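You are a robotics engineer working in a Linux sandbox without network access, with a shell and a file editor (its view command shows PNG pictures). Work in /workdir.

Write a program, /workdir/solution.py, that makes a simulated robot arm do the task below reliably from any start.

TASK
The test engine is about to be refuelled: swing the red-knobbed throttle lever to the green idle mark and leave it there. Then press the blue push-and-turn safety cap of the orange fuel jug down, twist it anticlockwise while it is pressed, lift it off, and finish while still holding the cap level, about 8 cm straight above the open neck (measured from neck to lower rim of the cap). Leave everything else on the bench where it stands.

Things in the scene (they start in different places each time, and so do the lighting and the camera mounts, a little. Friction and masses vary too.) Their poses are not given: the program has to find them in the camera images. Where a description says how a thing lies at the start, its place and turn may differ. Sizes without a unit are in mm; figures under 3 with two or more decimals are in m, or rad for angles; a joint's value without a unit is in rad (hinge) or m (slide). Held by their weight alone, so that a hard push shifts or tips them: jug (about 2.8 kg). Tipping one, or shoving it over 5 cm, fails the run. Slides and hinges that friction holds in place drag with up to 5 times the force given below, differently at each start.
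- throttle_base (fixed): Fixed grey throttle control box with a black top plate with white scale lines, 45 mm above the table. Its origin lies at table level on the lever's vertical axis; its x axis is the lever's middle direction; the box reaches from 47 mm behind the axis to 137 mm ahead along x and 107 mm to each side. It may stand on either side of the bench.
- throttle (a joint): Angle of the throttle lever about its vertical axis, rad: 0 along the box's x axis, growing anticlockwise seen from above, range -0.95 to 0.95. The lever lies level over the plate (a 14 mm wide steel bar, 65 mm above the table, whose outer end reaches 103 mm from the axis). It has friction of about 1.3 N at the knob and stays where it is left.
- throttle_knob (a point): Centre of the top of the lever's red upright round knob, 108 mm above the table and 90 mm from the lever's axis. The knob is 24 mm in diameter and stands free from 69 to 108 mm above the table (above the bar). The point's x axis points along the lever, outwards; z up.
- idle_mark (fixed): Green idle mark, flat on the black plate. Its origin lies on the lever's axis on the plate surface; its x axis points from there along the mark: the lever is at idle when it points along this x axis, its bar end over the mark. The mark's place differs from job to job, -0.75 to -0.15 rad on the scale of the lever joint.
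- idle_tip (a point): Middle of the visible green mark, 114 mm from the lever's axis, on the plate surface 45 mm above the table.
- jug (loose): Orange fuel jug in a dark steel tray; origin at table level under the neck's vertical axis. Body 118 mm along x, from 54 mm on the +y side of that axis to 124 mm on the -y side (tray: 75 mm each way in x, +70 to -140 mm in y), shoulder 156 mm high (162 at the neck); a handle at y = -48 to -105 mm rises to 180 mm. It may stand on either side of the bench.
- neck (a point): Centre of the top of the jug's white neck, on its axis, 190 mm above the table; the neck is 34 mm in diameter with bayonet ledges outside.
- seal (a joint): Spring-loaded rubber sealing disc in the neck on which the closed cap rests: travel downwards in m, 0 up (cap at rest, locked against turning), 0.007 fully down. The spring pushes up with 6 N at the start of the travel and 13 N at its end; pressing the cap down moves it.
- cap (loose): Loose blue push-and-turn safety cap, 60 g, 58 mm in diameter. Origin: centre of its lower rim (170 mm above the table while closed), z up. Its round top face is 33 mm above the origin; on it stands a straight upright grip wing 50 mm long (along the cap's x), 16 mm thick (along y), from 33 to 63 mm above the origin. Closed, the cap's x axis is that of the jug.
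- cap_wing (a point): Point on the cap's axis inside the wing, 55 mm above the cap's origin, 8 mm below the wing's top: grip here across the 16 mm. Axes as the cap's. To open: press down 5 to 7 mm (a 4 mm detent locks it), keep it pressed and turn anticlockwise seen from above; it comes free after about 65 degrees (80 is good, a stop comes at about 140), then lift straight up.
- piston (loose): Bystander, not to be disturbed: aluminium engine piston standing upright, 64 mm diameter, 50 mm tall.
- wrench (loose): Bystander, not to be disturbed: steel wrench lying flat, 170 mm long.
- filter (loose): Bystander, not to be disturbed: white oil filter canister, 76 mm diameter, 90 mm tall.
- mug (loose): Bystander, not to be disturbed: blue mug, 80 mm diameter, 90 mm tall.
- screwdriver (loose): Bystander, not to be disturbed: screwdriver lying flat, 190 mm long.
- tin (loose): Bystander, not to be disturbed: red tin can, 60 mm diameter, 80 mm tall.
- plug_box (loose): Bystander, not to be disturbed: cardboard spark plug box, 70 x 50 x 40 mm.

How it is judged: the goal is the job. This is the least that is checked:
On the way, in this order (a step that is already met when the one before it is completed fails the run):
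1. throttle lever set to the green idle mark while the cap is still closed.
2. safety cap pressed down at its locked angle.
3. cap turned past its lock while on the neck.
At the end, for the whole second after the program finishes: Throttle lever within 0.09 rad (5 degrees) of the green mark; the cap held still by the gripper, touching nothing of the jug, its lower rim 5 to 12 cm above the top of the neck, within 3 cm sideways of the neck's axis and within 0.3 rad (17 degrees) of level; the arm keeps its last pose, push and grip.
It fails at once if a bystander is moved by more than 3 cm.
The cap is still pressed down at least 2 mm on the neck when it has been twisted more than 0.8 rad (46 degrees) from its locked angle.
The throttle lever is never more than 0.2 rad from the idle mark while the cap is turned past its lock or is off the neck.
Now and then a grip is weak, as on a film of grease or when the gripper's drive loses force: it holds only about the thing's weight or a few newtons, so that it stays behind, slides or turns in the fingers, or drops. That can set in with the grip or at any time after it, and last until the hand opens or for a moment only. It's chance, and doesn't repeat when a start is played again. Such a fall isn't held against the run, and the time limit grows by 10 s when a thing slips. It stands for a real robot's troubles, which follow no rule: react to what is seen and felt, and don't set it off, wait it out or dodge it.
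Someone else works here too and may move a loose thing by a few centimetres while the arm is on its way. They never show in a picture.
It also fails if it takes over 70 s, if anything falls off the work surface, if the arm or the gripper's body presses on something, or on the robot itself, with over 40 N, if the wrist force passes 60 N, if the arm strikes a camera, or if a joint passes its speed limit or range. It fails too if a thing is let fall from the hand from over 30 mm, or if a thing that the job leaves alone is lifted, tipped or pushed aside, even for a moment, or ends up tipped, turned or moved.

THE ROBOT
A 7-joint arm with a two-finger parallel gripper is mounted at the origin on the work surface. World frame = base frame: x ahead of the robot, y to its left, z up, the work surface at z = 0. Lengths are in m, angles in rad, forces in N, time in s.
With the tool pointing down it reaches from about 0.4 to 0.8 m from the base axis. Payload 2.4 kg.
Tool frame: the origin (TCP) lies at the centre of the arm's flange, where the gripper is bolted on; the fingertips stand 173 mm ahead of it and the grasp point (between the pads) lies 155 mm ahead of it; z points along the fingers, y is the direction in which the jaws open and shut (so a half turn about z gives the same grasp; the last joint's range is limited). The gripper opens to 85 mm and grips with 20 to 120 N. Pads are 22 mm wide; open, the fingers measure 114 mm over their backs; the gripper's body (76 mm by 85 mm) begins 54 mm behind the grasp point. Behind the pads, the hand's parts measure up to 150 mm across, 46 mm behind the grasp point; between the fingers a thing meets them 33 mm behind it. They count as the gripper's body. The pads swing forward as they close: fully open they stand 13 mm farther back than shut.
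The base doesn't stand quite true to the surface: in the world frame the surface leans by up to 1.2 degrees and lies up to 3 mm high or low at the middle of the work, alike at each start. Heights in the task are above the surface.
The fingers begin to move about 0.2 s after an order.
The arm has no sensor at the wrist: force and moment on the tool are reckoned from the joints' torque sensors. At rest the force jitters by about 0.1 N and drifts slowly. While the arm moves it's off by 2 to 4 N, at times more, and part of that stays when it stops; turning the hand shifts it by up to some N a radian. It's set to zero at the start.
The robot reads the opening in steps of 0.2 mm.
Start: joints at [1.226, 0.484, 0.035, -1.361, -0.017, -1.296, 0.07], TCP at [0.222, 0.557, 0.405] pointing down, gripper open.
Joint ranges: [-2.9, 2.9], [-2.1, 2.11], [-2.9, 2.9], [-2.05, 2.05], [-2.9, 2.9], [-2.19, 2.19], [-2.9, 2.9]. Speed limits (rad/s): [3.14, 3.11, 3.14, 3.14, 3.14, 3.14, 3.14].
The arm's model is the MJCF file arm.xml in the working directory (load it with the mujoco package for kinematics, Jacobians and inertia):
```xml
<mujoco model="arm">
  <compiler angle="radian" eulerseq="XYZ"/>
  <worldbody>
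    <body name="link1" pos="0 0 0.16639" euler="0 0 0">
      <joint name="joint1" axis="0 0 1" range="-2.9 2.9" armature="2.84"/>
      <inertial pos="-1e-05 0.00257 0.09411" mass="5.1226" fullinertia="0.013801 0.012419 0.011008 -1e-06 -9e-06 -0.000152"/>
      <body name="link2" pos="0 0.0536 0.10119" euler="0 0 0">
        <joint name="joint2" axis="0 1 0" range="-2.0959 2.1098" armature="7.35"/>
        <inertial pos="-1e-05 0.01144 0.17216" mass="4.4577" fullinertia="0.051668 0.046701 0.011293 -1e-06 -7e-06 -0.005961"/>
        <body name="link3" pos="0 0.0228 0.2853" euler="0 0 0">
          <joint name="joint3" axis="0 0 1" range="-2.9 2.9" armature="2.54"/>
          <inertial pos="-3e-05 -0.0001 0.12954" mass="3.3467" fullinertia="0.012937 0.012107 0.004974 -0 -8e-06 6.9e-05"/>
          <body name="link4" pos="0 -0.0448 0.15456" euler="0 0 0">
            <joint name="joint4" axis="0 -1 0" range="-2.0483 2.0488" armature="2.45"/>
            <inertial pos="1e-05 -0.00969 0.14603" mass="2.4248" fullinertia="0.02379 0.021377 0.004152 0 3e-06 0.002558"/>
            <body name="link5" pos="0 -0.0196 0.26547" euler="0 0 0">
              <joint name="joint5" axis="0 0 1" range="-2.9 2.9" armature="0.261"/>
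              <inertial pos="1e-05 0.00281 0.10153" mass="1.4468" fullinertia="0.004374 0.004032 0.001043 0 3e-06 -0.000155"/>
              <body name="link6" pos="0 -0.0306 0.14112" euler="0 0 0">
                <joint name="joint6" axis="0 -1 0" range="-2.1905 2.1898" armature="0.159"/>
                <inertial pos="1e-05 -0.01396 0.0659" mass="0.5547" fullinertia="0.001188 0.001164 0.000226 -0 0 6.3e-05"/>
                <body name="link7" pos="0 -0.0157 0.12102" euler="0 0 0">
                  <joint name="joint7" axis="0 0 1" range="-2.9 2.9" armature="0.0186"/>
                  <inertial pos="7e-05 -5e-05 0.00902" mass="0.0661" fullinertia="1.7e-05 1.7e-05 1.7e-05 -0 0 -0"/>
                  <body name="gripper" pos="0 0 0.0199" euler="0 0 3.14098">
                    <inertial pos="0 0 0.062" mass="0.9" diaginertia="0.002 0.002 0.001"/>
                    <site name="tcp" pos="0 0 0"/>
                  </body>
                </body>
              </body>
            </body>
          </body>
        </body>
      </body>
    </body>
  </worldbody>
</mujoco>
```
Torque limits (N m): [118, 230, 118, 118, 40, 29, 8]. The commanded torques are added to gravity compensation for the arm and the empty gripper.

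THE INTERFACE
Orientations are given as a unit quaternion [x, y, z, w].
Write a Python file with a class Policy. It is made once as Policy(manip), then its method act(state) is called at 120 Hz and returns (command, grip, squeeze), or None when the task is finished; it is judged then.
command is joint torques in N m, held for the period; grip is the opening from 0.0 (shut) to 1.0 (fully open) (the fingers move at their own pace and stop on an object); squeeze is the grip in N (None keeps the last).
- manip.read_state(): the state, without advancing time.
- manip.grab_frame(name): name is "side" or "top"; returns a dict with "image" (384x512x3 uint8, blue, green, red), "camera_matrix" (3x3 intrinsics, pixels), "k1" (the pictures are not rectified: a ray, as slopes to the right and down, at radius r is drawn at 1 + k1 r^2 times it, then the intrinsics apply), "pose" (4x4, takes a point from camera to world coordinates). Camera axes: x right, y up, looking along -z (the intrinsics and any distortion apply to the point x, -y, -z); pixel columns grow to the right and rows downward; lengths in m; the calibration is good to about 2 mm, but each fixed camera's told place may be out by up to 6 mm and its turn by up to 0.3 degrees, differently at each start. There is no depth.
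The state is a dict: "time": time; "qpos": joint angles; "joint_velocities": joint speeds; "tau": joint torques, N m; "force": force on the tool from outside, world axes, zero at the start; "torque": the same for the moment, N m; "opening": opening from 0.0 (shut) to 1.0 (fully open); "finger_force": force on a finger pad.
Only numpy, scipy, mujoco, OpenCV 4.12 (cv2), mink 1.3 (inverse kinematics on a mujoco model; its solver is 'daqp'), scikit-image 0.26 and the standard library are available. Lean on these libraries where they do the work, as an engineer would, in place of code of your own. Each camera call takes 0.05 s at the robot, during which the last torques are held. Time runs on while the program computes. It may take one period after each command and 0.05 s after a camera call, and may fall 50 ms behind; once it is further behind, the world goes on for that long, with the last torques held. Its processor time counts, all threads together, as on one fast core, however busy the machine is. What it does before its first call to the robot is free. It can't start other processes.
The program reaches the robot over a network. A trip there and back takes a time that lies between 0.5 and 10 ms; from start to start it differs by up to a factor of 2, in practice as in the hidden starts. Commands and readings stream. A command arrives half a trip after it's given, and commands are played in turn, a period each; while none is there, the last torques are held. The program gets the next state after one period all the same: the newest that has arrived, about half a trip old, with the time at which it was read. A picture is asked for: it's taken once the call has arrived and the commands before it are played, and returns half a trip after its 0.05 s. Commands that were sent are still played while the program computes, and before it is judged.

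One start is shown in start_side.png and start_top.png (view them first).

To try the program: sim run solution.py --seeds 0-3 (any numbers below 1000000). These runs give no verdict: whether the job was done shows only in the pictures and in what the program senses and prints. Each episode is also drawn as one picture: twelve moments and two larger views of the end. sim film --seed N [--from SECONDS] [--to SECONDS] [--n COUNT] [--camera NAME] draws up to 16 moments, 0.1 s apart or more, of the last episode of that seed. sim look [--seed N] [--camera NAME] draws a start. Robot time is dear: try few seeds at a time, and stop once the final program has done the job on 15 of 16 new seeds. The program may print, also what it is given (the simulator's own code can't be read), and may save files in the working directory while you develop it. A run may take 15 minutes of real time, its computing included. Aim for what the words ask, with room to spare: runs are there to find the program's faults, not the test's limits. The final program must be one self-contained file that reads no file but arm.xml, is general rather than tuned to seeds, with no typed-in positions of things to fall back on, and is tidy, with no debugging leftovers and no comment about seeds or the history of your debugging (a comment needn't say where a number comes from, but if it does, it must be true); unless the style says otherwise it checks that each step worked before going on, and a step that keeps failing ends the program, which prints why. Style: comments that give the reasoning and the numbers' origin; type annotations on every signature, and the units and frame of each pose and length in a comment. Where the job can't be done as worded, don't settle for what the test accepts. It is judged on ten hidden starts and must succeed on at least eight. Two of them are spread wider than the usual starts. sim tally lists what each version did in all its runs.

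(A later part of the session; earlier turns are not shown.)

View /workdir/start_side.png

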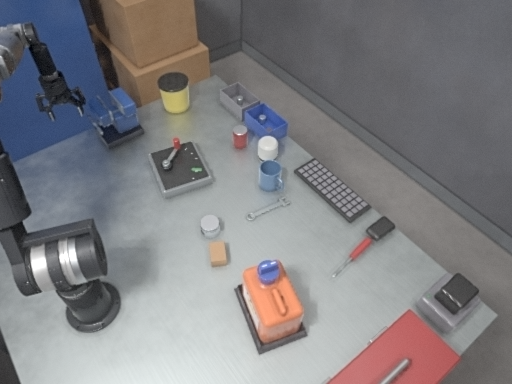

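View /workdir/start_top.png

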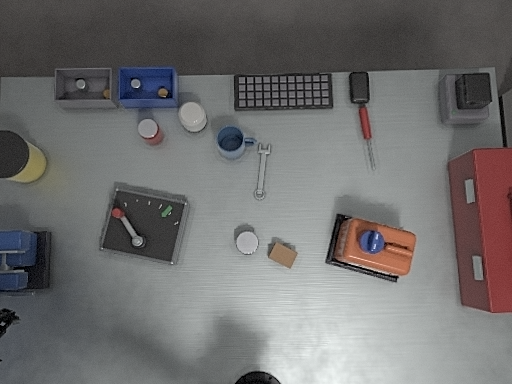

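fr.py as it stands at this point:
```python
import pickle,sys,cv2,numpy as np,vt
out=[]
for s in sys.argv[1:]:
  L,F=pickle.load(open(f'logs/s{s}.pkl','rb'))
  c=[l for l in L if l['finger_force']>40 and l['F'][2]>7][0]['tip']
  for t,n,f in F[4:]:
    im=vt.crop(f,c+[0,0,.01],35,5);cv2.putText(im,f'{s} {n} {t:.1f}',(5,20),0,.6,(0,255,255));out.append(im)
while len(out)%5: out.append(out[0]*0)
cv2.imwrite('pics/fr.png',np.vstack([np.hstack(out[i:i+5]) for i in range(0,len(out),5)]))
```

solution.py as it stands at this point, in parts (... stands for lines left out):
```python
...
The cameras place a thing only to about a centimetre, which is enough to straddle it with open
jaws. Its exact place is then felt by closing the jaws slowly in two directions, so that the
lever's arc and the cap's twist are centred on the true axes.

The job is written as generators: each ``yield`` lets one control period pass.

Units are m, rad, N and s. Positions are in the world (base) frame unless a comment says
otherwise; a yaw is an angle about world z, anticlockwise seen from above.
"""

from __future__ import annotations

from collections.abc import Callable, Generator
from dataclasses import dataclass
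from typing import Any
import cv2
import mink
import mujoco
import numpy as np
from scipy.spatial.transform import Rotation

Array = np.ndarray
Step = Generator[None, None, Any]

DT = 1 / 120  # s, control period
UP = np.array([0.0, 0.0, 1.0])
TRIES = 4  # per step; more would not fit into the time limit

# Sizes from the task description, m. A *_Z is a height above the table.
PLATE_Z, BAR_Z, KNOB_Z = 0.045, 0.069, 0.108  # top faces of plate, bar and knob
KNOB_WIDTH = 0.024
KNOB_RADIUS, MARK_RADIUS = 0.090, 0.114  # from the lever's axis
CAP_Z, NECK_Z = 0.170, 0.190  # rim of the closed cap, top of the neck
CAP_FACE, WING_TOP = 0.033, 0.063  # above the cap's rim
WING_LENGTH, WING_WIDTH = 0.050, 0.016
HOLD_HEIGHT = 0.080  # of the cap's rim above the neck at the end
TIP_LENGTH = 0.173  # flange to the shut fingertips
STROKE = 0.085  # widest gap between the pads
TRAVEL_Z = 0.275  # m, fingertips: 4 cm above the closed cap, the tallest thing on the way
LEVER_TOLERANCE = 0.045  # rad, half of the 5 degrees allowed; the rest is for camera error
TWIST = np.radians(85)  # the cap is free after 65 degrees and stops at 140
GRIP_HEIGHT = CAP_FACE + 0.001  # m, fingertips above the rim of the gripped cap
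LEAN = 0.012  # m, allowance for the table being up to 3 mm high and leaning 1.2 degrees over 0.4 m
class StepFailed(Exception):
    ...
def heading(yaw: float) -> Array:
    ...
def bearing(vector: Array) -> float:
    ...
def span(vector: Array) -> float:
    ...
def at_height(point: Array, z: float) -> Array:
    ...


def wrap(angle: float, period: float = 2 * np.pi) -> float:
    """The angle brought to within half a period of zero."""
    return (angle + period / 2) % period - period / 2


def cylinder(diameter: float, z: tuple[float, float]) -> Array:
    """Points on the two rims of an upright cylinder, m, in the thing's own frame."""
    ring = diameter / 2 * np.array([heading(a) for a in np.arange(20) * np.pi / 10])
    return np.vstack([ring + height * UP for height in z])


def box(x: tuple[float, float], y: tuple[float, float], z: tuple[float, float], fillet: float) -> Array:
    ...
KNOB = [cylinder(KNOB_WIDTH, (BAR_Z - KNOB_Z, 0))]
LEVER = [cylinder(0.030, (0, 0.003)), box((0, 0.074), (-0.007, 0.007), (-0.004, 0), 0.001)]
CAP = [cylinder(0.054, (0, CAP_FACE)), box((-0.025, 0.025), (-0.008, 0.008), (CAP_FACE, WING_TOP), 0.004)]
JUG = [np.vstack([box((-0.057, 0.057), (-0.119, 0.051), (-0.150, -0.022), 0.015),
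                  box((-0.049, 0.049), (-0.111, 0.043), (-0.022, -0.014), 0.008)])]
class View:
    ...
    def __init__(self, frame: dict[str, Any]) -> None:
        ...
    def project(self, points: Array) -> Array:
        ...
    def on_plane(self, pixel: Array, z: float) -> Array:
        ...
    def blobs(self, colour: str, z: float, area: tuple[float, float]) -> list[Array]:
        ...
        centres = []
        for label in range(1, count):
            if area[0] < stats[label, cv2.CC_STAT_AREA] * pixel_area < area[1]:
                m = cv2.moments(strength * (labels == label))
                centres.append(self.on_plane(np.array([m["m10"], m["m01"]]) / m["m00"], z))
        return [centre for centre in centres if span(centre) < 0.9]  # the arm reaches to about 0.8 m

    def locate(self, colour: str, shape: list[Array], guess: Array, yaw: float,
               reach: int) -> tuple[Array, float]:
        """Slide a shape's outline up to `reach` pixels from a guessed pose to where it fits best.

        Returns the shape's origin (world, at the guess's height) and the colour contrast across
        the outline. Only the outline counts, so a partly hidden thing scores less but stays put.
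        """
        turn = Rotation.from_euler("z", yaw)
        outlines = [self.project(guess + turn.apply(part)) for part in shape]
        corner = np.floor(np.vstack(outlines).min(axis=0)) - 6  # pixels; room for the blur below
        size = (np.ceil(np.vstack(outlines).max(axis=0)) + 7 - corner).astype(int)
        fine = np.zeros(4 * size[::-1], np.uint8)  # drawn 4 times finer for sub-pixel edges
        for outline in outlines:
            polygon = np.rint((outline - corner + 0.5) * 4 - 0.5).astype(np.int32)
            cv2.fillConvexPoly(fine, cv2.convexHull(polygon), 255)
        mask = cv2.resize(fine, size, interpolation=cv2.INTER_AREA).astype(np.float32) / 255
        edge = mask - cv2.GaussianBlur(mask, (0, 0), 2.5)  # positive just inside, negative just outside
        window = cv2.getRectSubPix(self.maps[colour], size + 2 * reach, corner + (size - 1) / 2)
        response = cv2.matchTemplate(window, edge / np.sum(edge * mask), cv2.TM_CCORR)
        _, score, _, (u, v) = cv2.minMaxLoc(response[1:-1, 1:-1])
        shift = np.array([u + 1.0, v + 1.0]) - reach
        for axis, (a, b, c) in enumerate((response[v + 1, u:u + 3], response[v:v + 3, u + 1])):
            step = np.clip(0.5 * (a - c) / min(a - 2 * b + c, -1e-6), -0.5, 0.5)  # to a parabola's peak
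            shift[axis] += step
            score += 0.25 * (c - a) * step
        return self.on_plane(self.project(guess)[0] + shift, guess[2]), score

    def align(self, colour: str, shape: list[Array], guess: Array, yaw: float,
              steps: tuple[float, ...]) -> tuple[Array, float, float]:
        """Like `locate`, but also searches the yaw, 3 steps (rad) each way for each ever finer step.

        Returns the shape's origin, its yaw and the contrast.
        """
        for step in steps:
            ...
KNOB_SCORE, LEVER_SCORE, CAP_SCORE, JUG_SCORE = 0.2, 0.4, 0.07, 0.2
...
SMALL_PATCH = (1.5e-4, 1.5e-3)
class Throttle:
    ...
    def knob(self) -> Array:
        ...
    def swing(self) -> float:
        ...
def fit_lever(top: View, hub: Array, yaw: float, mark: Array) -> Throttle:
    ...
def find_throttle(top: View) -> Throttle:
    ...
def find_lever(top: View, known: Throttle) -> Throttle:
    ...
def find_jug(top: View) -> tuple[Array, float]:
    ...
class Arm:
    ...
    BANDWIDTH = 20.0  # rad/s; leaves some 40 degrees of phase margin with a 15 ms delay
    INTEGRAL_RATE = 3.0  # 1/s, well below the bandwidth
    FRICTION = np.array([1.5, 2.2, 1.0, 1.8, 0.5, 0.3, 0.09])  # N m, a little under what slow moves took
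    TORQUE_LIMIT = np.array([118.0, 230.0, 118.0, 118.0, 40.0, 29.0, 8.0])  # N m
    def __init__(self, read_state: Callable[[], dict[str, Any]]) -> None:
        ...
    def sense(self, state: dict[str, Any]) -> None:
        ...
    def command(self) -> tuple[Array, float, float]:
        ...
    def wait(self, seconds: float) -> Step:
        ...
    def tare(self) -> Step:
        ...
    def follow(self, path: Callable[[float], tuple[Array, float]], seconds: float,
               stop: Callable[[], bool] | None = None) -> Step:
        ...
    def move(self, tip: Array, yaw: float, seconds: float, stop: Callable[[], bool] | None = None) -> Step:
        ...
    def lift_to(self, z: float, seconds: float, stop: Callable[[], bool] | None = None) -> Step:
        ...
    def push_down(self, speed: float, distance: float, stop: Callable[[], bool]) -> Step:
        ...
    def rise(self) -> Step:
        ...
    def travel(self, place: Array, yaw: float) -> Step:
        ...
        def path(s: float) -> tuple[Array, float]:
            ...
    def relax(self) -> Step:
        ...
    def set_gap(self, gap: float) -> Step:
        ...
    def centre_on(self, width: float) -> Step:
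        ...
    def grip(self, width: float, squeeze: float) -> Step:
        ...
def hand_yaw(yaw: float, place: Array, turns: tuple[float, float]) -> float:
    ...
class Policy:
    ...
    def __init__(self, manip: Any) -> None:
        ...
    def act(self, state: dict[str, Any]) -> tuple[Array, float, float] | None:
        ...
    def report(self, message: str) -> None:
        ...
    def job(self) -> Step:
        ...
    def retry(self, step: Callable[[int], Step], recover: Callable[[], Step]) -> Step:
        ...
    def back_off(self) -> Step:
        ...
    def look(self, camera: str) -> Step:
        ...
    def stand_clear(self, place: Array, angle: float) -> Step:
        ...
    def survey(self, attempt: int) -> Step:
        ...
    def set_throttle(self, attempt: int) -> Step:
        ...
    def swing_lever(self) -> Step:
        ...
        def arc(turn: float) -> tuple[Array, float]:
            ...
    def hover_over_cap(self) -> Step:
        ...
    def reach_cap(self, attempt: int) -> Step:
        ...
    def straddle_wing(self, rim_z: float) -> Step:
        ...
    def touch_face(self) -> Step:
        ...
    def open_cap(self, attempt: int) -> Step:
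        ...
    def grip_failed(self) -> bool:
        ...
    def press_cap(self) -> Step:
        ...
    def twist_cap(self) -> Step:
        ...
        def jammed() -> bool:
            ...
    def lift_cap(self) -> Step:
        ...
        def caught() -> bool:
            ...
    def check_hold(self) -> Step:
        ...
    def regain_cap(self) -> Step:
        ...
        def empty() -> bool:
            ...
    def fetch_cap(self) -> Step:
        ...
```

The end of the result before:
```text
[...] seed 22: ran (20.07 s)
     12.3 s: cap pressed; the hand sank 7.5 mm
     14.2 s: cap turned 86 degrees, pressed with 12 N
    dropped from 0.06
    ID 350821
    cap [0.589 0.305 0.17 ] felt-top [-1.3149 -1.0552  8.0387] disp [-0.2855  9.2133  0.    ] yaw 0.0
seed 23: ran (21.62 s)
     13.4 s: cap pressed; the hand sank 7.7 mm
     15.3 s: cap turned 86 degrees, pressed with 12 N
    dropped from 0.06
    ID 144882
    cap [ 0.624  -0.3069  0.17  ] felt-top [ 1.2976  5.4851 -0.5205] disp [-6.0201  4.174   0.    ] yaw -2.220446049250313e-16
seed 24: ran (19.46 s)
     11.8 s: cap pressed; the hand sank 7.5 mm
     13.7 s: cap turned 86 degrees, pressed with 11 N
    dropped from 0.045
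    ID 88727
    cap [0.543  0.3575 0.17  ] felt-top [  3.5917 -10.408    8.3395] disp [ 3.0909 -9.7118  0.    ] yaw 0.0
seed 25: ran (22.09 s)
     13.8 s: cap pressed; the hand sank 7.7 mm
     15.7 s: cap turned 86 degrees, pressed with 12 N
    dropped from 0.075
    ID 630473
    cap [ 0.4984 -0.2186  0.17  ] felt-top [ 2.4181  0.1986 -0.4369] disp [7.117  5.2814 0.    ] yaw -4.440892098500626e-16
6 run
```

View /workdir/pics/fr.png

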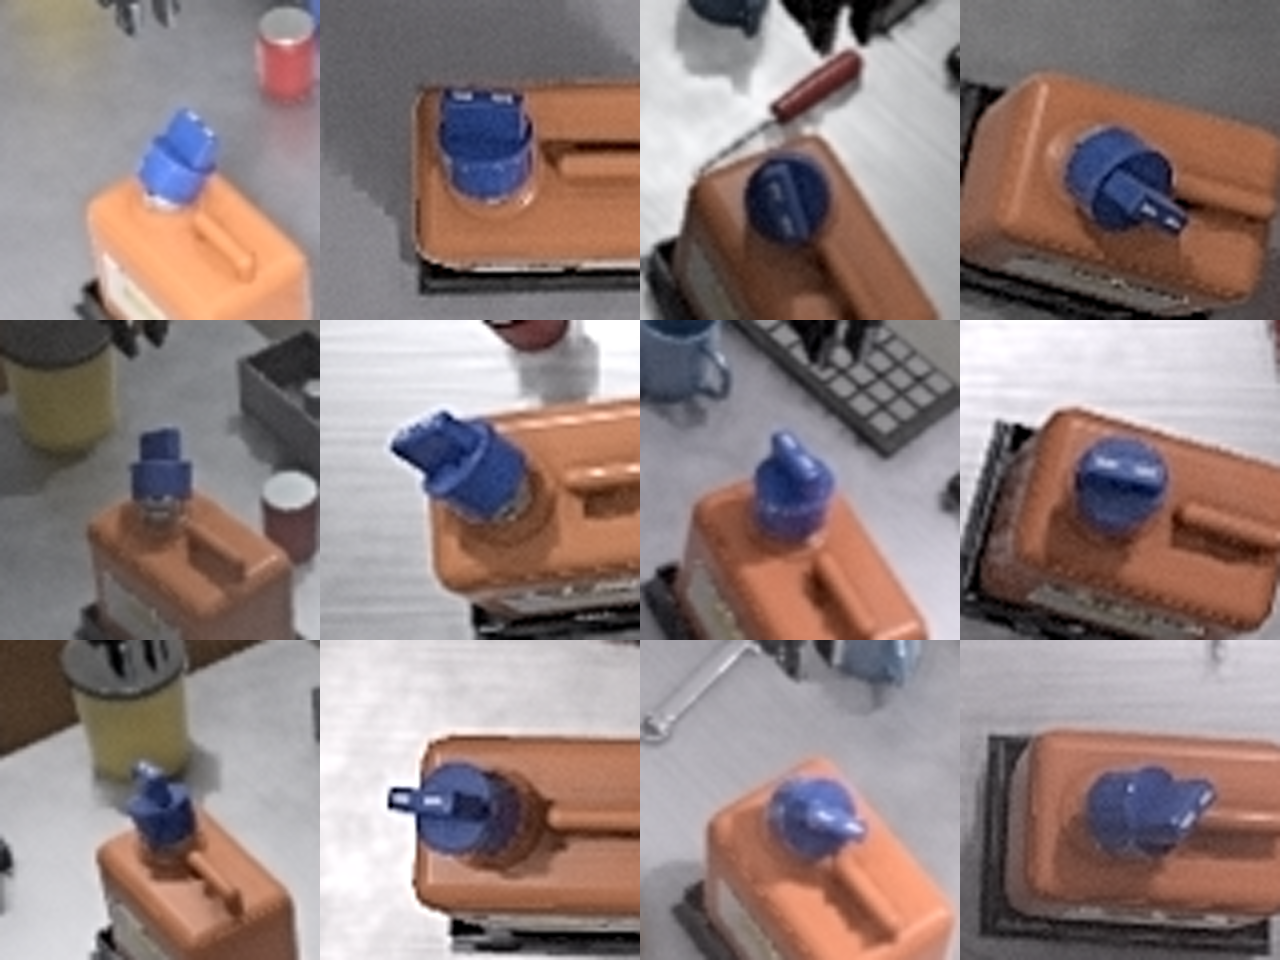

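```bash
cd /workdir; python - <<'E'
s=open('solution.py').read()
def rep(a,b,n=1):
    global s
    assert s.count(a)==n,(s.count(a),a)
    s=s.replace(a,b)
rep('''guess: Array, yaw: float,
               reach: int) -> tuple[Array, float]:''','''guess: Array, yaw: float,
               reach: int, tilt: Array = LEVEL) -> tuple[Array, float]:''')
rep('''        turn = Rotation.from_euler("z", yaw)
''','''        turn = attitude(yaw, tilt)
''')
rep('''UP = np.array([0.0, 0.0, 1.0])
''','''UP = np.array([0.0, 0.0, 1.0])
LEVEL = np.zeros(2)  # no tilt
''')
rep('''otherwise; a yaw is an angle about world z, anticlockwise seen from above.
''','''otherwise. A yaw is an angle about world z, anticlockwise seen from above; a tilt is the x and y
of a horizontal rotation vector, applied after the yaw.
''')
rep('''def cylinder(''','''def attitude(yaw: float, tilt: Array) -> Rotation:
    """The rotation from a thing's own frame to the world."""
    return Rotation.from_rotvec([tilt[0], tilt[1], 0.0]) * Rotation.from_rotvec(yaw * UP)


def cylinder(''')
open('solution.py','w').write(s)
E
cat > pf.py <<'E'
import pickle,vt,time,sys,itertools
from solution import *
from scipy.optimize import minimize
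cv2.setNumThreads(0);np.set_printoptions(precision=1,suppress=True)
def fitcap(views,closed,yaw0,c,S):
    S=[p-CAP_FACE*UP for p in S];guess=closed+(CAP_FACE+.01)*UP
    def fit(a):
        A=[];B=[];tot=0
        for v in views:
            p,sc=v.locate(c,S,guess,a[0],12,a[1:]);r=(p-v.origin)/np.linalg.norm(p-v.origin);P=np.eye(3)-np.outer(r,r);A.append(P);B.append(P@p);tot+=sc
        x,res,*_=np.linalg.lstsq(np.vstack(A),np.concatenate(B),rcond=None)
        return tot*(1-res[0]/.02**2),x
    tilts=[LEVEL]+[.5*heading(k*np.pi/4)[:2] for k in range(8)]
    G=[np.r_[yaw0+y,t] for y in np.arange(-2,2)*np.pi/4 for t in tilts]
    G.sort(key=lambda a:-fit(a)[0]);R=[]
    for g in G[:4]:
        r=minimize(lambda a:-fit(a)[0],g,method='Nelder-Mead',options=dict(initial_simplex=g+np.vstack([np.zeros(3),np.diag([.35,.2,.2])]),xatol=.02,fatol=1,maxfev=60));R.append((r.fun,r.x))
    R.sort(key=lambda r:r[0]);return R,fit(R[0][1])[1],S
out=[]
for s in range(20,26):
    L,F=pickle.load(open(f'logs/s{s}.pkl','rb'));I=F[-3][2];fs=[F[-5][2],F[-4][2]];V=[View(f) for f in fs]
    V[0].origin=V[0].origin-I['side'];V[1].origin=V[1].origin-I['top']
    for v in V: v.maps['t']=np.tanh(v.maps['blue']/.25)
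    for c,S in(('t',[cylinder(.056,(0,CAP_FACE)),CAP[1]]),('t',CAP),('blue',[cylinder(.058,(0,CAP_FACE)),CAP[1]]),('blue',CAP)):
        t0=time.time();R,x,S=fitcap(V,I['closed'],I['yaw'],c,S);a=R[0][1]
        print(s,c,'%.2f'%(time.time()-t0),1e3*(x-I['closed']),*['%.3f %s'%(-f,np.degrees(a-[I['yaw'],0,0])) for f,a in R])
    for v,f,e in zip(V,fs,(I['side'],I['top'])):
        cc=I['closed']+.035*UP;im=vt.crop(f,cc,25,8);o=vt.proj(f,cc).round()-25
        for p in S: cv2.polylines(im,[cv2.convexHull(((v.project(x+attitude(a[0],a[1:]).apply(p))-o+.5)*8-.5).round().astype('i4'))],True,(0,255,255))
        out.append(im)
cv2.imwrite('pics/fr.png',np.vstack([np.hstack(out[i:i+4]) for i in range(0,len(out),4)]))
E
python pf.py
```

View /workdir/pics/fr.png

```text
20 t 0.48 [15.4 -1.8 37.5] 1.742 [-11.3   6.9  18.6] 1.726 [-4.7  2.7 24.8] 1.657 [-90.3   6.2   6.6] 1.607 [ 72.1  15.1 -17.3]
20 t 0.46 [16.4 -1.1 35. ] 1.784 [ 4.7  4.5 24.1] 1.779 [ 4.4  3.8 30.6] 1.760 [-13.9   3.8  22. ] 1.666 [-44.8   0.3  10.5]
20 blue 0.47 [14.9 -1.9 37.1] 0.577 [-13.7   4.5  15.9] 0.577 [-53.4   7.6   4.8] 0.575 [ 92.    9.5 -13.9] 0.574 [-72.   10.3 -13.7]
20 blue 0.38 [15.5 -1.5 34. ] 0.606 [-4.2  5.  19.4] 0.585 [-72.7  10.6 -13.2] 0.585 [-75.7  11.5 -13.3] 0.583 [-47.6   4.2   9.1]
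21 t 0.52 [-18.3  -9.5  17.3] 1.879 [ -9.7  12.5 -28.9] 1.877 [ -5.3  16.5 -33.4] 1.875 [-20.4  14.6 -29.2] 1.747 [-96.1   1.3 -23. ]
21 t 0.43 [-18.4  -9.9  17.3] 1.954 [-15.   13.  -29.6] 1.953 [-12.5  13.6 -31.3] 1.953 [-16.6  13.6 -31.2] 1.800 [-92.4   0.3 -21.6]
21 blue 0.46 [-18.6 -10.3  17.3] 0.578 [-17.7  14.6 -27.4] 0.578 [-19.8  14.7 -27.2] 0.571 [  1.4  14.5 -33.4] 0.533 [-97.7   1.9 -20.5]
21 blue 0.50 [-18.5 -10.4  17.2] 0.610 [-20.3  14.2 -29.5] 0.610 [-19.8  14.6 -31.1] 0.569 [-103.2    0.7  -21.3] 0.566 [ 79.4  -1.1 -23.8]
22 t 0.45 [ 1.  -5.4 56.2] 1.212 [-88.6  22.8 -15.6] 1.197 [-71.2  30.6 -15.8] 1.190 [ 63.7  22.4 -16.2] 1.180 [ 18.2  25.6 -15.8]
22 t 0.47 [ 0.4 -6.2 55.8] 1.232 [-85.7  23.3 -15.9] 1.231 [-83.2  27.2 -17.1] 1.224 [-62.7  24.6 -12.9] 1.182 [  9.7  18.  -15.8]
22 blue 0.50 [ 0.5 -5.5 58.5] 0.365 [ 81.7  17.7 -13.4] 0.365 [-81.7  20.1 -14.5] 0.358 [-50.9  25.6 -17.6] 0.355 [ -6.7  18.9 -13.5]
22 blue 0.47 [ 0.9 -4.9 54.3] 0.389 [-80.7  19.7 -16.1] 0.388 [-81.7  23.8 -15.3] 0.383 [ 69.   17.7 -13. ] 0.376 [ 13.3  18.3 -13.5]
23 t 0.50 [-0.7  8.3 36. ] 1.550 [-23.7 -13.2 -10.8] 1.544 [-41.  -13.6 -11.2] 1.536 [ 10.2 -12.5  -5.7] 1.519 [-76.6 -12.6 -12.6]
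23 t 0.47 [ 1.4  7.2 34.8] 1.595 [ 10.4 -10.9  -4.5] 1.595 [-4.5 -9.7 -3.9] 1.587 [ -8.3 -12.1  -5.1] 1.544 [-71.2 -11.7 -13.2]
23 blue 0.50 [-0.4  7.1 32.7] 0.461 [-16.9 -10.8 -11.5] 0.458 [-65.1 -12.6 -12.6] 0.455 [26.5 -9.6 -7.9] 0.455 [-81.9 -10.3 -13.4]
23 blue 0.57 [ 2.2  6.1 30.7] 0.494 [ 4.9 -9.5 -3.1] 0.493 [-14.8  -6.6  -8. ] 0.491 [10.9 -9.8 -3.7] 0.476 [58.8 -5.7 -8.7]
24 t 0.53 [-2.1 -0.5 40.3] 1.457 [  7.2  20.2 -10.3] 1.454 [ -1.4  22.6 -12. ] 1.440 [ -9.2  20.3 -12.4] 1.395 [ 71.4  29.3 -12.4]
24 t 0.56 [-1.9 -1.4 39.4] 1.482 [ 6.9 26.1 -8.9] 1.481 [ -3.   22.7 -12.9] 1.480 [ -1.5  25.6 -14.2] 1.479 [16.3 25.4 -7.1]
24 blue 0.53 [-3.9 -4.1 41.2] 0.416 [  2.1  26.9 -12.1] 0.414 [  3.   21.9 -11.2] 0.412 [-6.5 22.6 -9.8] 0.406 [49.1 27.4 -9.8]
24 blue 0.59 [-3.  -2.3 38. ] 0.437 [ -5.2  26.  -13.8] 0.433 [20.3 22.  -5.1] 0.432 [ 7.1 11.2 -7. ] 0.430 [ 0.  20.3 -8.8]
25 t 0.80 [ -5.3 -19.   28.3] 1.518 [ 55.2  24.4 -14.6] 1.518 [ 53.3  24.1 -14.4] 1.514 [ 53.2  25.4 -15.2] 1.512 [-126.3   27.2  -15.5]
25 t 0.72 [ -4.8 -18.5  28.6] 1.559 [ 49.6  23.1 -12.2] 1.558 [-128.3   23.8  -14.2] 1.557 [ 42.3  30.1 -11.8] 1.554 [ 52.   26.7 -14.9]
25 blue 0.70 [ -5.2 -19.6  25.6] 0.441 [ 51.7  27.  -13.8] 0.439 [ 53.2  24.1 -15.9] 0.439 [-126.1   26.4  -14.3] 0.438 [ 56.1  23.5 -16.7]
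25 blue 0.74 [ -3.8 -19.7  24. ] 0.461 [ 42.2  31.9 -10.8] 0.460 [-138.9   32.2  -11.1] 0.460 [ 49.2  30.3 -11.3] 0.456 [ 45.3  23.1 -11.8]
```

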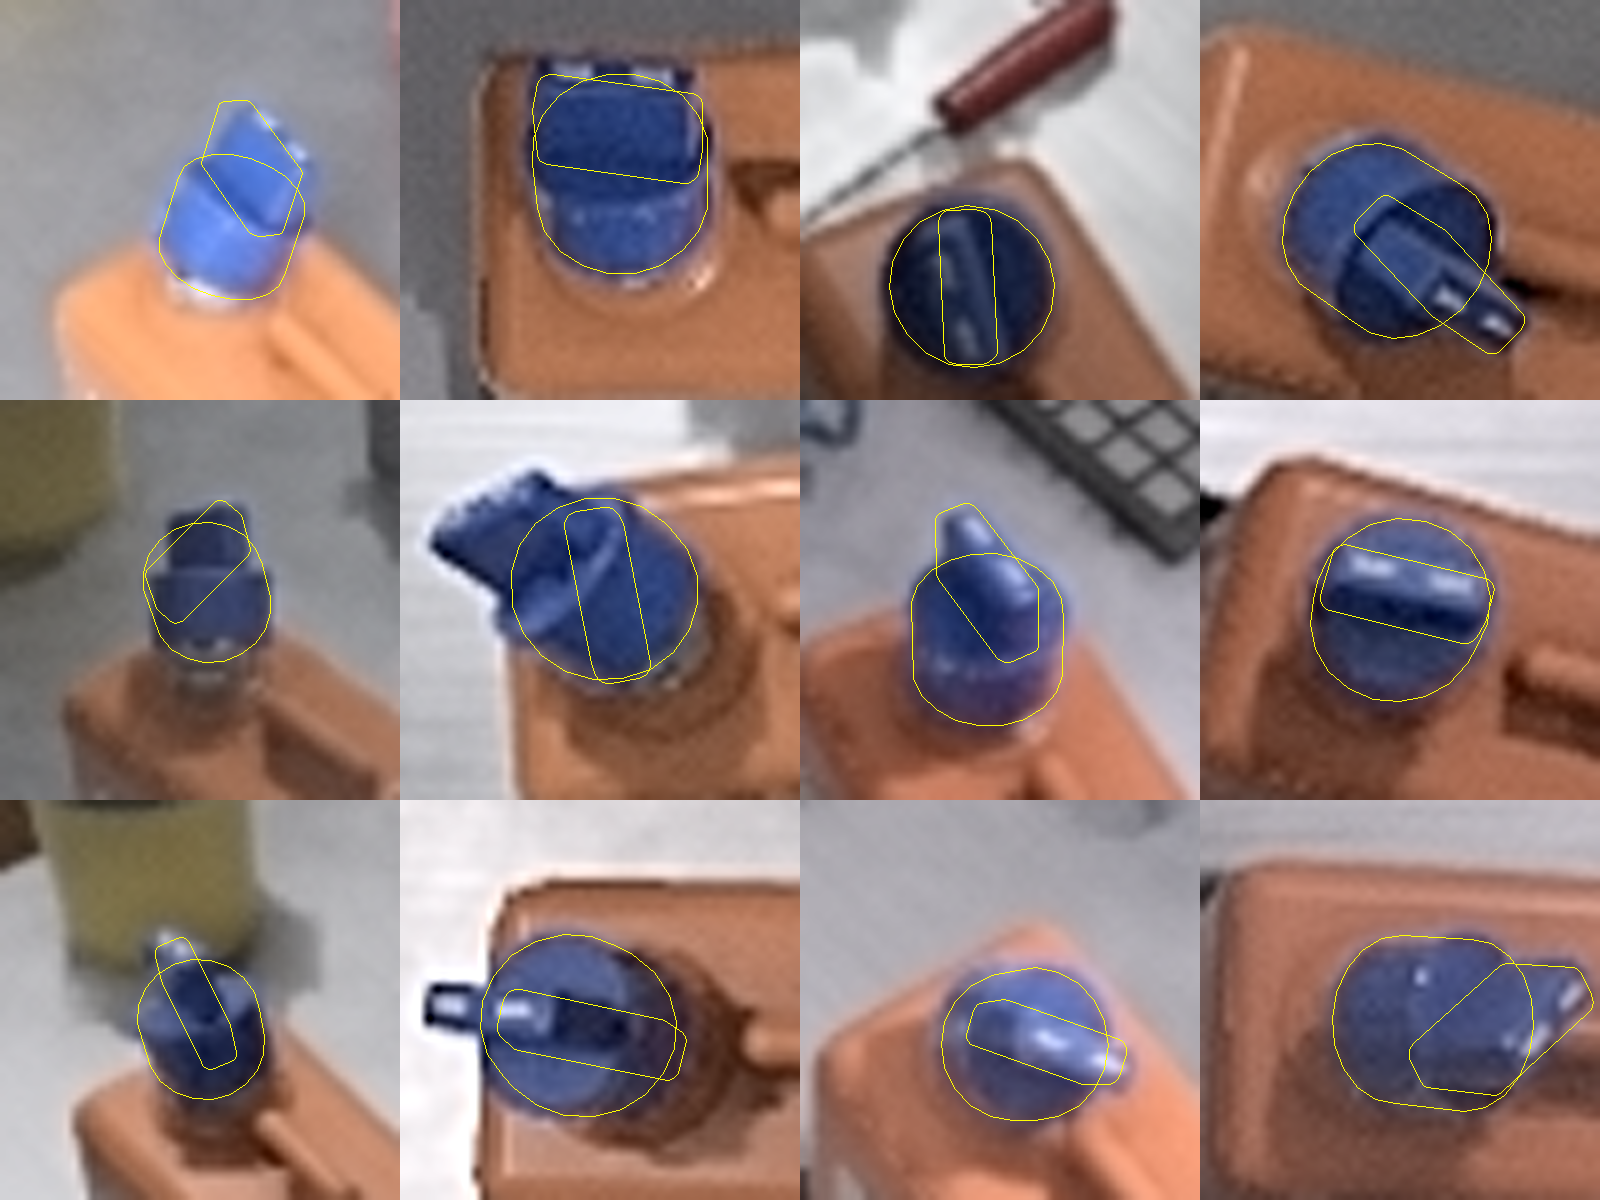

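```bash
cd /workdir; python - <<'E'
s=open('pf.py').read()
s=s.replace("    for v in V: v.maps['t']=np.tanh(v.maps['blue']/.25)\n","""    for v,f in zip(V,fs):
        b,g,r=cv2.split(cv2.GaussianBlur(f['image'].astype('f4'),(0,0),.6));level=np.maximum(np.maximum(b,g),r)+20
        v.maps['t']=np.clip(((b-g)/level-.06)/.14,0,1);v.maps['u']=np.clip(((b-g)/level-.03)/.2,0,1)
""")
s=s.replace("(('t',[cylinder(.056,(0,CAP_FACE)),CAP[1]]),('t',CAP),('blue',[cylinder(.058,(0,CAP_FACE)),CAP[1]]),('blue',CAP))","(('u',CAP),('t',CAP),('t',[cylinder(.058,(0,CAP_FACE)),CAP[1]]))")
s=s.replace("        out.append(im)\n","        out.append(im);m=vt.crop(dict(f,image=cv2.cvtColor((v.maps['t']*255).astype('u1'),cv2.COLOR_GRAY2BGR)),cc,25,2);im[:100,:100]=m\n")
open('pf.py','w').write(s)
E
python pf.py
```

View /workdir/pics/fr.png

```text
20 u 0.79 [17.7 -1.1 35.2] 1.598 [ 3.2  2.2 31.9] 1.596 [ 3.6  2.4 31.1] 1.588 [-183.     4.    30.9] 1.551 [ 4.9  3.8 25.1]
20 t 0.80 [17.7 -1.2 35.3] 1.698 [-175.7    3.6   31.6] 1.695 [ 3.8  3.5 31.8] 1.682 [ 1.1  4.1 33.5] 1.675 [-3.5  2.5 30.8]
20 t 0.72 [18.1 -1.1 37.3] 1.640 [-1.8  4.2 27.3] 1.636 [-0.7  4.3 26.8] 1.634 [-0.3  5.3 26.6] 1.492 [-73.1   5.4   9.5]
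21 u 0.69 [-17.6  -9.4  17.8] 1.694 [-19.7  11.3 -26.2] 1.682 [-16.1  18.  -34.5] 1.678 [-13.3  12.  -30.2] 1.488 [ 53.3  10.8 -26.4]
21 t 0.69 [-17.6  -9.6  18.3] 1.780 [-22.5  11.3 -25.5] 1.776 [-20.1  11.1 -26.1] 1.742 [-15.8  16.3 -33.7] 1.597 [ 95.2   5.4 -24.5]
21 t 0.72 [-18.4 -10.6  19. ] 1.544 [-24.6  15.  -27.4] 1.538 [-28.5  14.6 -26.9] 1.535 [-24.7  12.7 -26.8] 1.534 [-15.9  15.1 -29.9]
22 u 0.73 [14.7 14.5 38.3] 1.534 [ -2.5 -32.5  22.8] 1.499 [  1.3 -32.2  24.9] 1.374 [-81.   28.8 -19.8] 1.333 [-60.6   4.6   0.2]
22 t 0.65 [14.8 14.4 37.9] 1.642 [ -1.8 -32.3  23.6] 1.631 [ -0.7 -31.9  24. ] 1.451 [-89.6  27.9 -20.5] 1.365 [-38.4  -1.   -0.2]
22 t 0.71 [15.1 15.4 37.2] 1.455 [  1.3 -31.1  24. ] 1.418 [ 79.8  31.3 -20.1] 1.418 [-102.9   33.4  -20.6] 1.406 [ 65.   30.9 -21.7]
23 u 0.70 [ 1.9  7.1 33.5] 1.589 [ -4.  -10.3  -1.8] 1.581 [-1.8 -8.9 -3.2] 1.539 [14.7 -6.5 -3.3] 1.500 [-48.5 -13.5  -7.8]
23 t 0.63 [ 1.8  7.2 34.2] 1.718 [ -3.1 -10.3  -2.4] 1.708 [ -4.2 -10.4  -1.7] 1.657 [15.5 -7.2  0.1] 1.605 [-48.8 -13.5  -8. ]
23 t 0.68 [-0.2  7.6 34.3] 1.560 [-17.2 -11.5 -10.5] 1.552 [-10.  -11.1  -9.3] 1.529 [-52.9 -15.6 -12.7] 1.456 [ 77.9 -12.8 -12.1]
24 u 0.73 [-2.3 -0.  34.9] 1.548 [ -2.6  28.3 -14.6] 1.547 [ -2.4  27.3 -14.9] 1.511 [ 74.8  33.4 -13.6] 1.464 [-2.2  5.5 -6.4]
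24 t 0.72 [-2.4 -0.2 35. ] 1.640 [ -2.3  28.5 -14.5] 1.638 [  2.4  28.2 -13.9] 1.600 [ 74.7  31.5 -13.9] 1.532 [-4.1  4.7 -7.1]
24 t 0.60 [-3.3 -2.7 39.4] 1.454 [ 64.8  28.7 -11.8] 1.453 [  7.2  27.3 -11.4] 1.449 [-103.4   30.1  -12.4] 1.447 [ 66.4  30.6 -14. ]
25 u 0.74 [ -3.6 -17.2  30.9] 1.470 [ 42.3  18.  -10.9] 1.464 [-130.4   29.4  -12.2] 1.462 [ 48.8  20.7 -16. ] 1.453 [ 38.7  32.8 -12.1]
25 t 0.65 [ -4.  -18.8  29.8] 1.589 [ 49.4  23.9 -14. ] 1.585 [-129.7   25.3  -15. ] 1.582 [ 42.1  17.8 -11.6] 1.572 [ 42.9  22.4 -13.4]
25 t 0.61 [ -6.1 -20.1  32.6] 1.443 [ 67.8  25.1 -17.1] 1.438 [-106.9   24.5  -18.2] 1.437 [ 54.8  24.6 -18.4] 1.341 [-41.5  24.8 -21.8]
```

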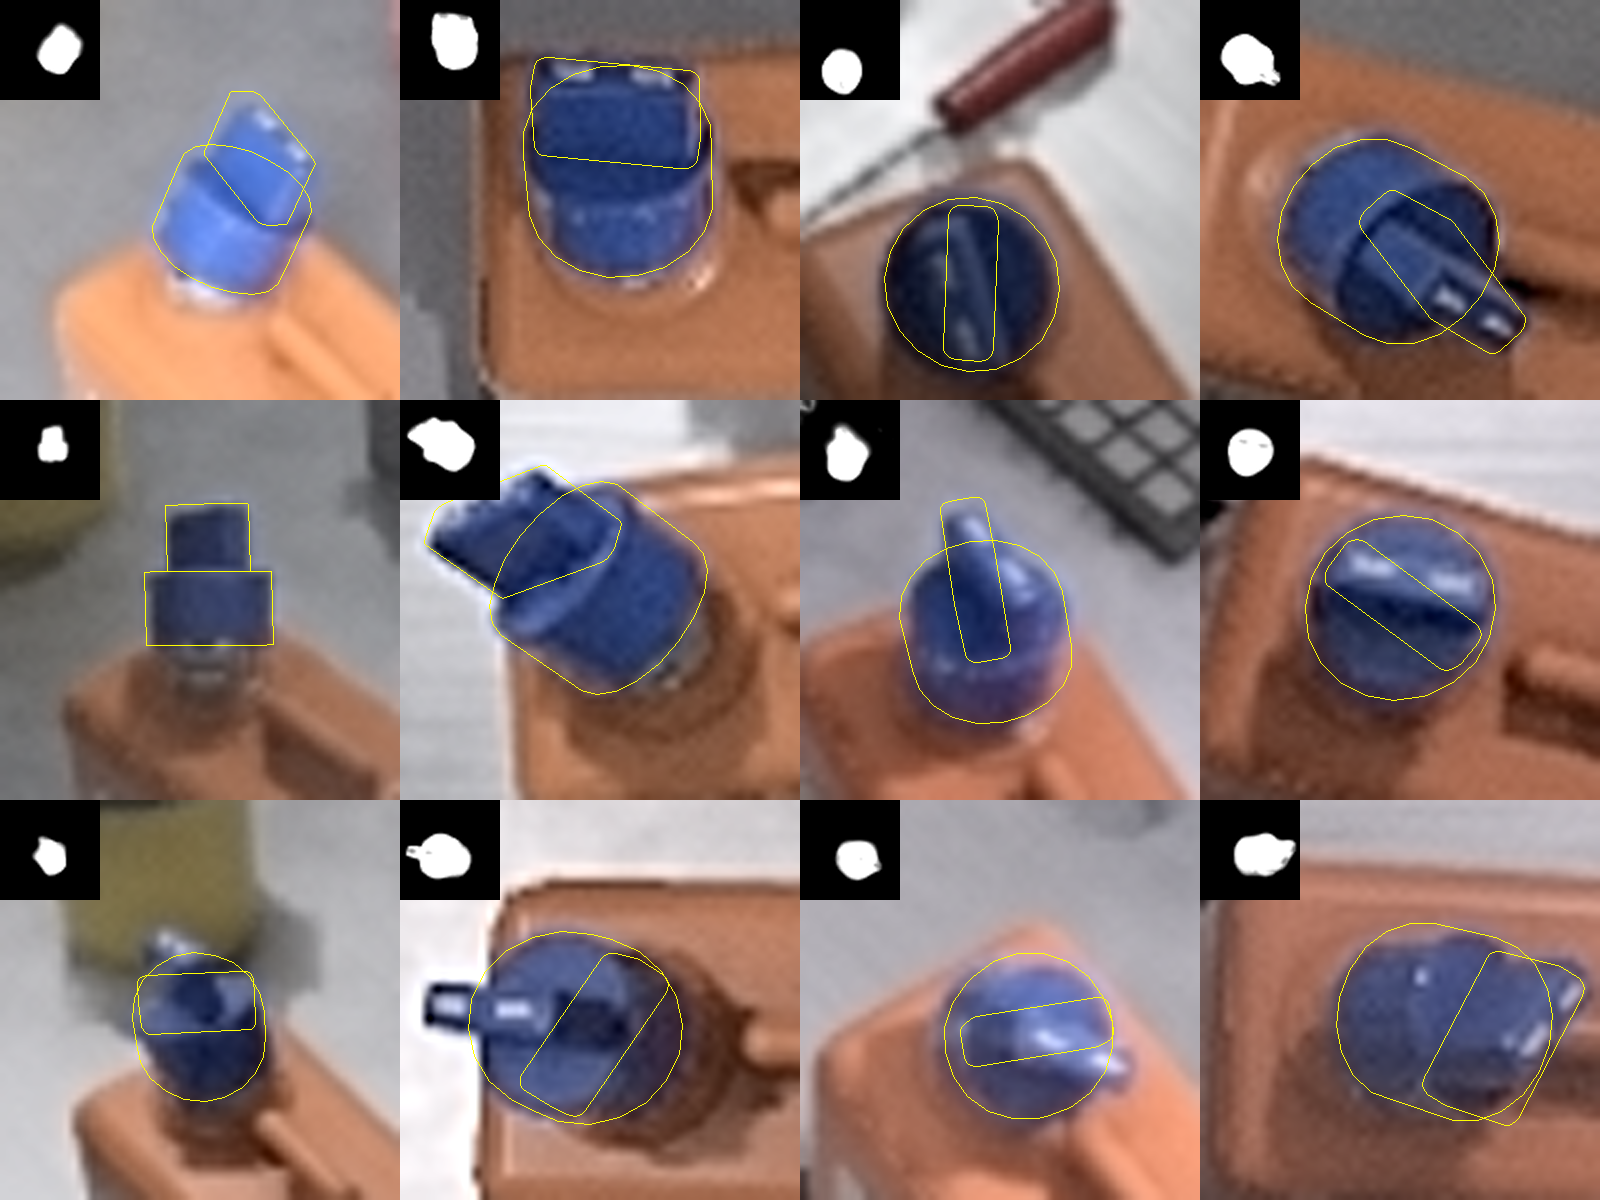

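```bash
cd /workdir; cat > pf.py <<'E'
import pickle,vt,time,sys,itertools
from solution import *
from scipy.optimize import minimize
cv2.setNumThreads(0);np.set_printoptions(precision=1,suppress=True)
def sil(v,shape,at,turn):
    outlines=[v.project(at+turn.apply(p)) for p in shape]
    corner=np.floor(np.vstack(outlines).min(0))-6;size=(np.ceil(np.vstack(outlines).max(0))+7-corner).astype(int)
    fine=np.zeros(4*size[::-1],'u1')
    for o in outlines: cv2.fillConvexPoly(fine,cv2.convexHull(np.rint((o-corner+.5)*4-.5).astype('i4')),255)
    return cv2.resize(fine,size,interpolation=cv2.INTER_AREA).astype('f4')/255,corner,size
def fitcap(views,closed,yaw0,c,S):
    S=[p-.025*UP for p in S];guess=closed+(.025+.01)*UP
    def cost(a):
        tot=0
        for v in views:
            m,corner,size=sil(v,S,a[:3],attitude(a[3],a[4:]));tot-=np.sum(m*cv2.getRectSubPix(v.maps[c],size,corner+(size-1)/2))
        return float(tot)
    st=np.diag([.006]*3+[.35,.2,.2])
    def opt(g,n): 
        r=minimize(cost,g,method='Nelder-Mead',options=dict(initial_simplex=g+np.vstack([np.zeros(6),st]),maxfev=n));return r.fun,r.x
    tilts=[LEVEL]+[.5*heading(k*np.pi/3)[:2] for k in range(6)]
    G=[np.r_[closed+.01*UP+attitude(0,t).apply(.025*UP),yaw0+y,t] for y in np.arange(-1,2)*np.pi/3 for t in tilts]
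    R=sorted([opt(g,50) for g in G],key=lambda r:r[0])
    R=sorted([opt(g,150) for _,g in R[:5]],key=lambda r:r[0]);return R,S
out=[]
for s in range(20,26):
    L,F=pickle.load(open(f'logs/s{s}.pkl','rb'));I=F[-3][2];fs=[F[-5][2],F[-4][2]];V=[View(f) for f in fs]
    V[0].origin=V[0].origin-I['side'];V[1].origin=V[1].origin-I['top']
    for v,f in zip(V,fs):
        b,g,r=cv2.split(cv2.GaussianBlur(f['image'].astype('f4'),(0,0),.6));level=np.maximum(np.maximum(b,g),r)+20
        v.maps['t']=np.clip(((b-g)/level-.13)/.07,-1,1);v.maps['u']=np.clip(((b-g)/level-.10)/.07,-1,1)
    for c,S in(('t',[cylinder(.058,(0,CAP_FACE)),CAP[1]]),('t',CAP),('u',CAP)):
        t0=time.time();R,S=fitcap(V,I['closed'],I['yaw'],c,S);x=R[0][1][:3];a=R[0][1][3:]
        print(s,c,'%.2f'%(time.time()-t0),1e3*(x-I['closed']),*['%.0f %s'%(-f,np.degrees(a[3:]-[I['yaw'],0,0])) for f,a in R])
    for v,f,e in zip(V,fs,(I['side'],I['top'])):
        cc=I['closed']+.035*UP;im=vt.crop(f,cc,25,8);o=vt.proj(f,cc).round()-25
        for p in S: cv2.polylines(im,[cv2.convexHull(((v.project(x+attitude(a[0],a[1:]).apply(p))-o+.5)*8-.5).round().astype('i4'))],True,(0,255,255))
        out.append(im)
cv2.imwrite('pics/fr.png',np.vstack([np.hstack(out[i:i+4]) for i in range(0,len(out),4)]))
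E
python pf.py
```

View /workdir/pics/fr.png

```text
20 t 2.65 [14.1 -0.2 29.4] 807 [-0.6  4.3 28.7] 807 [-2.1  3.7 28.7] 806 [-1.   5.  28.3] 805 [-2.4  4.8 27.5] 805 [-0.4  5.5 27.6]
20 t 2.69 [13.3 -0.7 28.3] 812 [ 6.   1.7 31.6] 812 [-0.2  1.5 32.9] 811 [-0.6  2.  33.4] 811 [ 2.6  1.8 32.4] 811 [ 5.1  2.3 32.8]
20 u 2.47 [12.9 -0.8 28.7] 851 [ 5.2  0.7 35.4] 851 [ 4.4  0.9 36.1] 851 [ 3.7  1.1 35. ] 850 [ 7.5  0.7 35. ] 848 [ 0.7 -0.1 33.9]
21 t 2.80 [-14.1  -8.4   9.9] 765 [162.5  12.2 -26.4] 764 [-18.1  12.2 -26.6] 764 [159.4  12.1 -26.1] 763 [159.3  11.3 -26.3] 760 [ -8.3  14.2 -30.9]
21 t 2.67 [-14.9  -8.1  11.4] 788 [177.3  17.5 -36.1] 788 [174.2  17.7 -35.7] 788 [176.9  16.2 -35.4] 787 [ -1.5  15.4 -36.2] 784 [ -8.3   9.1 -29.8]
21 u 2.92 [-14.9  -8.   10.8] 830 [181.4  16.4 -37.8] 830 [  0.2  17.1 -38.4] 825 [171.3  18.4 -37.3] 824 [ -9.8  18.6 -35.6] 771 [ 83.9   4.4 -20.2]
22 t 2.81 [12.5 12.1 28.9] 671 [ -0.6 -33.   22.8] 668 [ -1.4 -34.   23.6] 665 [ -0.3 -33.1  19.9] 630 [-66.4 -34.1  21.9] 628 [-7.1 -6.1  3. ]
22 t 2.95 [11.2 10.2 32.4] 696 [ -1.2 -31.8  22.1] 694 [  0.  -31.4  20.4] 692 [  1.1 -32.4  22.2] 692 [  0.1 -31.3  22.9] 688 [  2.7 -28.4  18.8]
22 u 3.09 [11.4 10.5 32.4] 749 [  3.  -29.4  20.8] 748 [  5.  -29.6  22.5] 748 [  3.8 -30.9  21.7] 747 [  4.7 -29.4  21. ] 747 [  3.6 -27.6  20. ]
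23 t 2.96 [ 2.   5.8 26. ] 722 [-4.7 -9.6 -7.4] 722 [-22.  -12.   -9.2] 720 [ -7.2 -10.2  -5.8] 720 [-25.9 -12.4 -10.8] 718 [-1.9 -8.  -7. ]
23 t 2.73 [ 2.7  5.5 25.7] 740 [ 5.3 -9.8 -0.1] 739 [ 6.  -8.9 -0.1] 739 [ 3.6 -9.2 -0.5] 739 [ 3.3 -8.7 -1.4] 738 [ 6.  -8.8 -0.8]
23 u 2.72 [ 3.1  5.6 25.2] 787 [15.  -8.5  4. ] 786 [12.5 -9.8  3. ] 785 [11.5 -8.5  3.8] 785 [ 8.9 -8.9  2.3] 784 [10.7 -9.1  3.3]
24 t 2.90 [-2.1  2.8 30. ] 575 [ 70.9  28.2 -12.2] 574 [ 12.   27.9 -11.2] 573 [-105.    28.9  -10.6] 573 [ 62.   26.9 -10.9] 571 [ 29.6  27.8 -11.4]
24 t 2.88 [-0.6  3.7 28. ] 595 [  3.5  29.4 -14. ] 593 [-3.  -0.7 -6.4] 592 [-5.9 -1.1 -6.6] 592 [-3.9 -0.4 -5.6] 590 [-11.3  -1.5  -9.1]
24 u 3.01 [-0.1  7.  28.6] 650 [-4.5 -5.7 -6.1] 648 [-7.6 -6.7 -7.3] 647 [-1.5 -6.2 -5.2] 647 [-8.8 -6.5 -7.5] 633 [ -0.   29.4 -15.7]
25 t 3.29 [ -2.6 -16.1  23.3] 666 [ 56.3  23.8 -15.2] 665 [ 58.6  23.6 -16.2] 665 [ 58.   23.4 -15.9] 662 [ 52.1  20.4 -15.3] 661 [ 50.3  23.7 -15.2]
25 t 3.03 [ -1.6 -15.1  21.8] 701 [ 41.7  20.7 -11.2] 700 [ 42.7  22.8 -10.5] 699 [ 42.   25.8 -10.1] 699 [ 43.8  23.5 -11.3] 699 [ 43.6  24.3 -10.8]
25 u 2.88 [ -1.4 -15.4  19.8] 772 [ 43.8  35.3 -10.2] 772 [ 45.   34.1 -10.2] 772 [ 46.7  31.4 -10.8] 771 [42.4 33.  -9. ] 771 [42.3 32.8 -9.2]
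```

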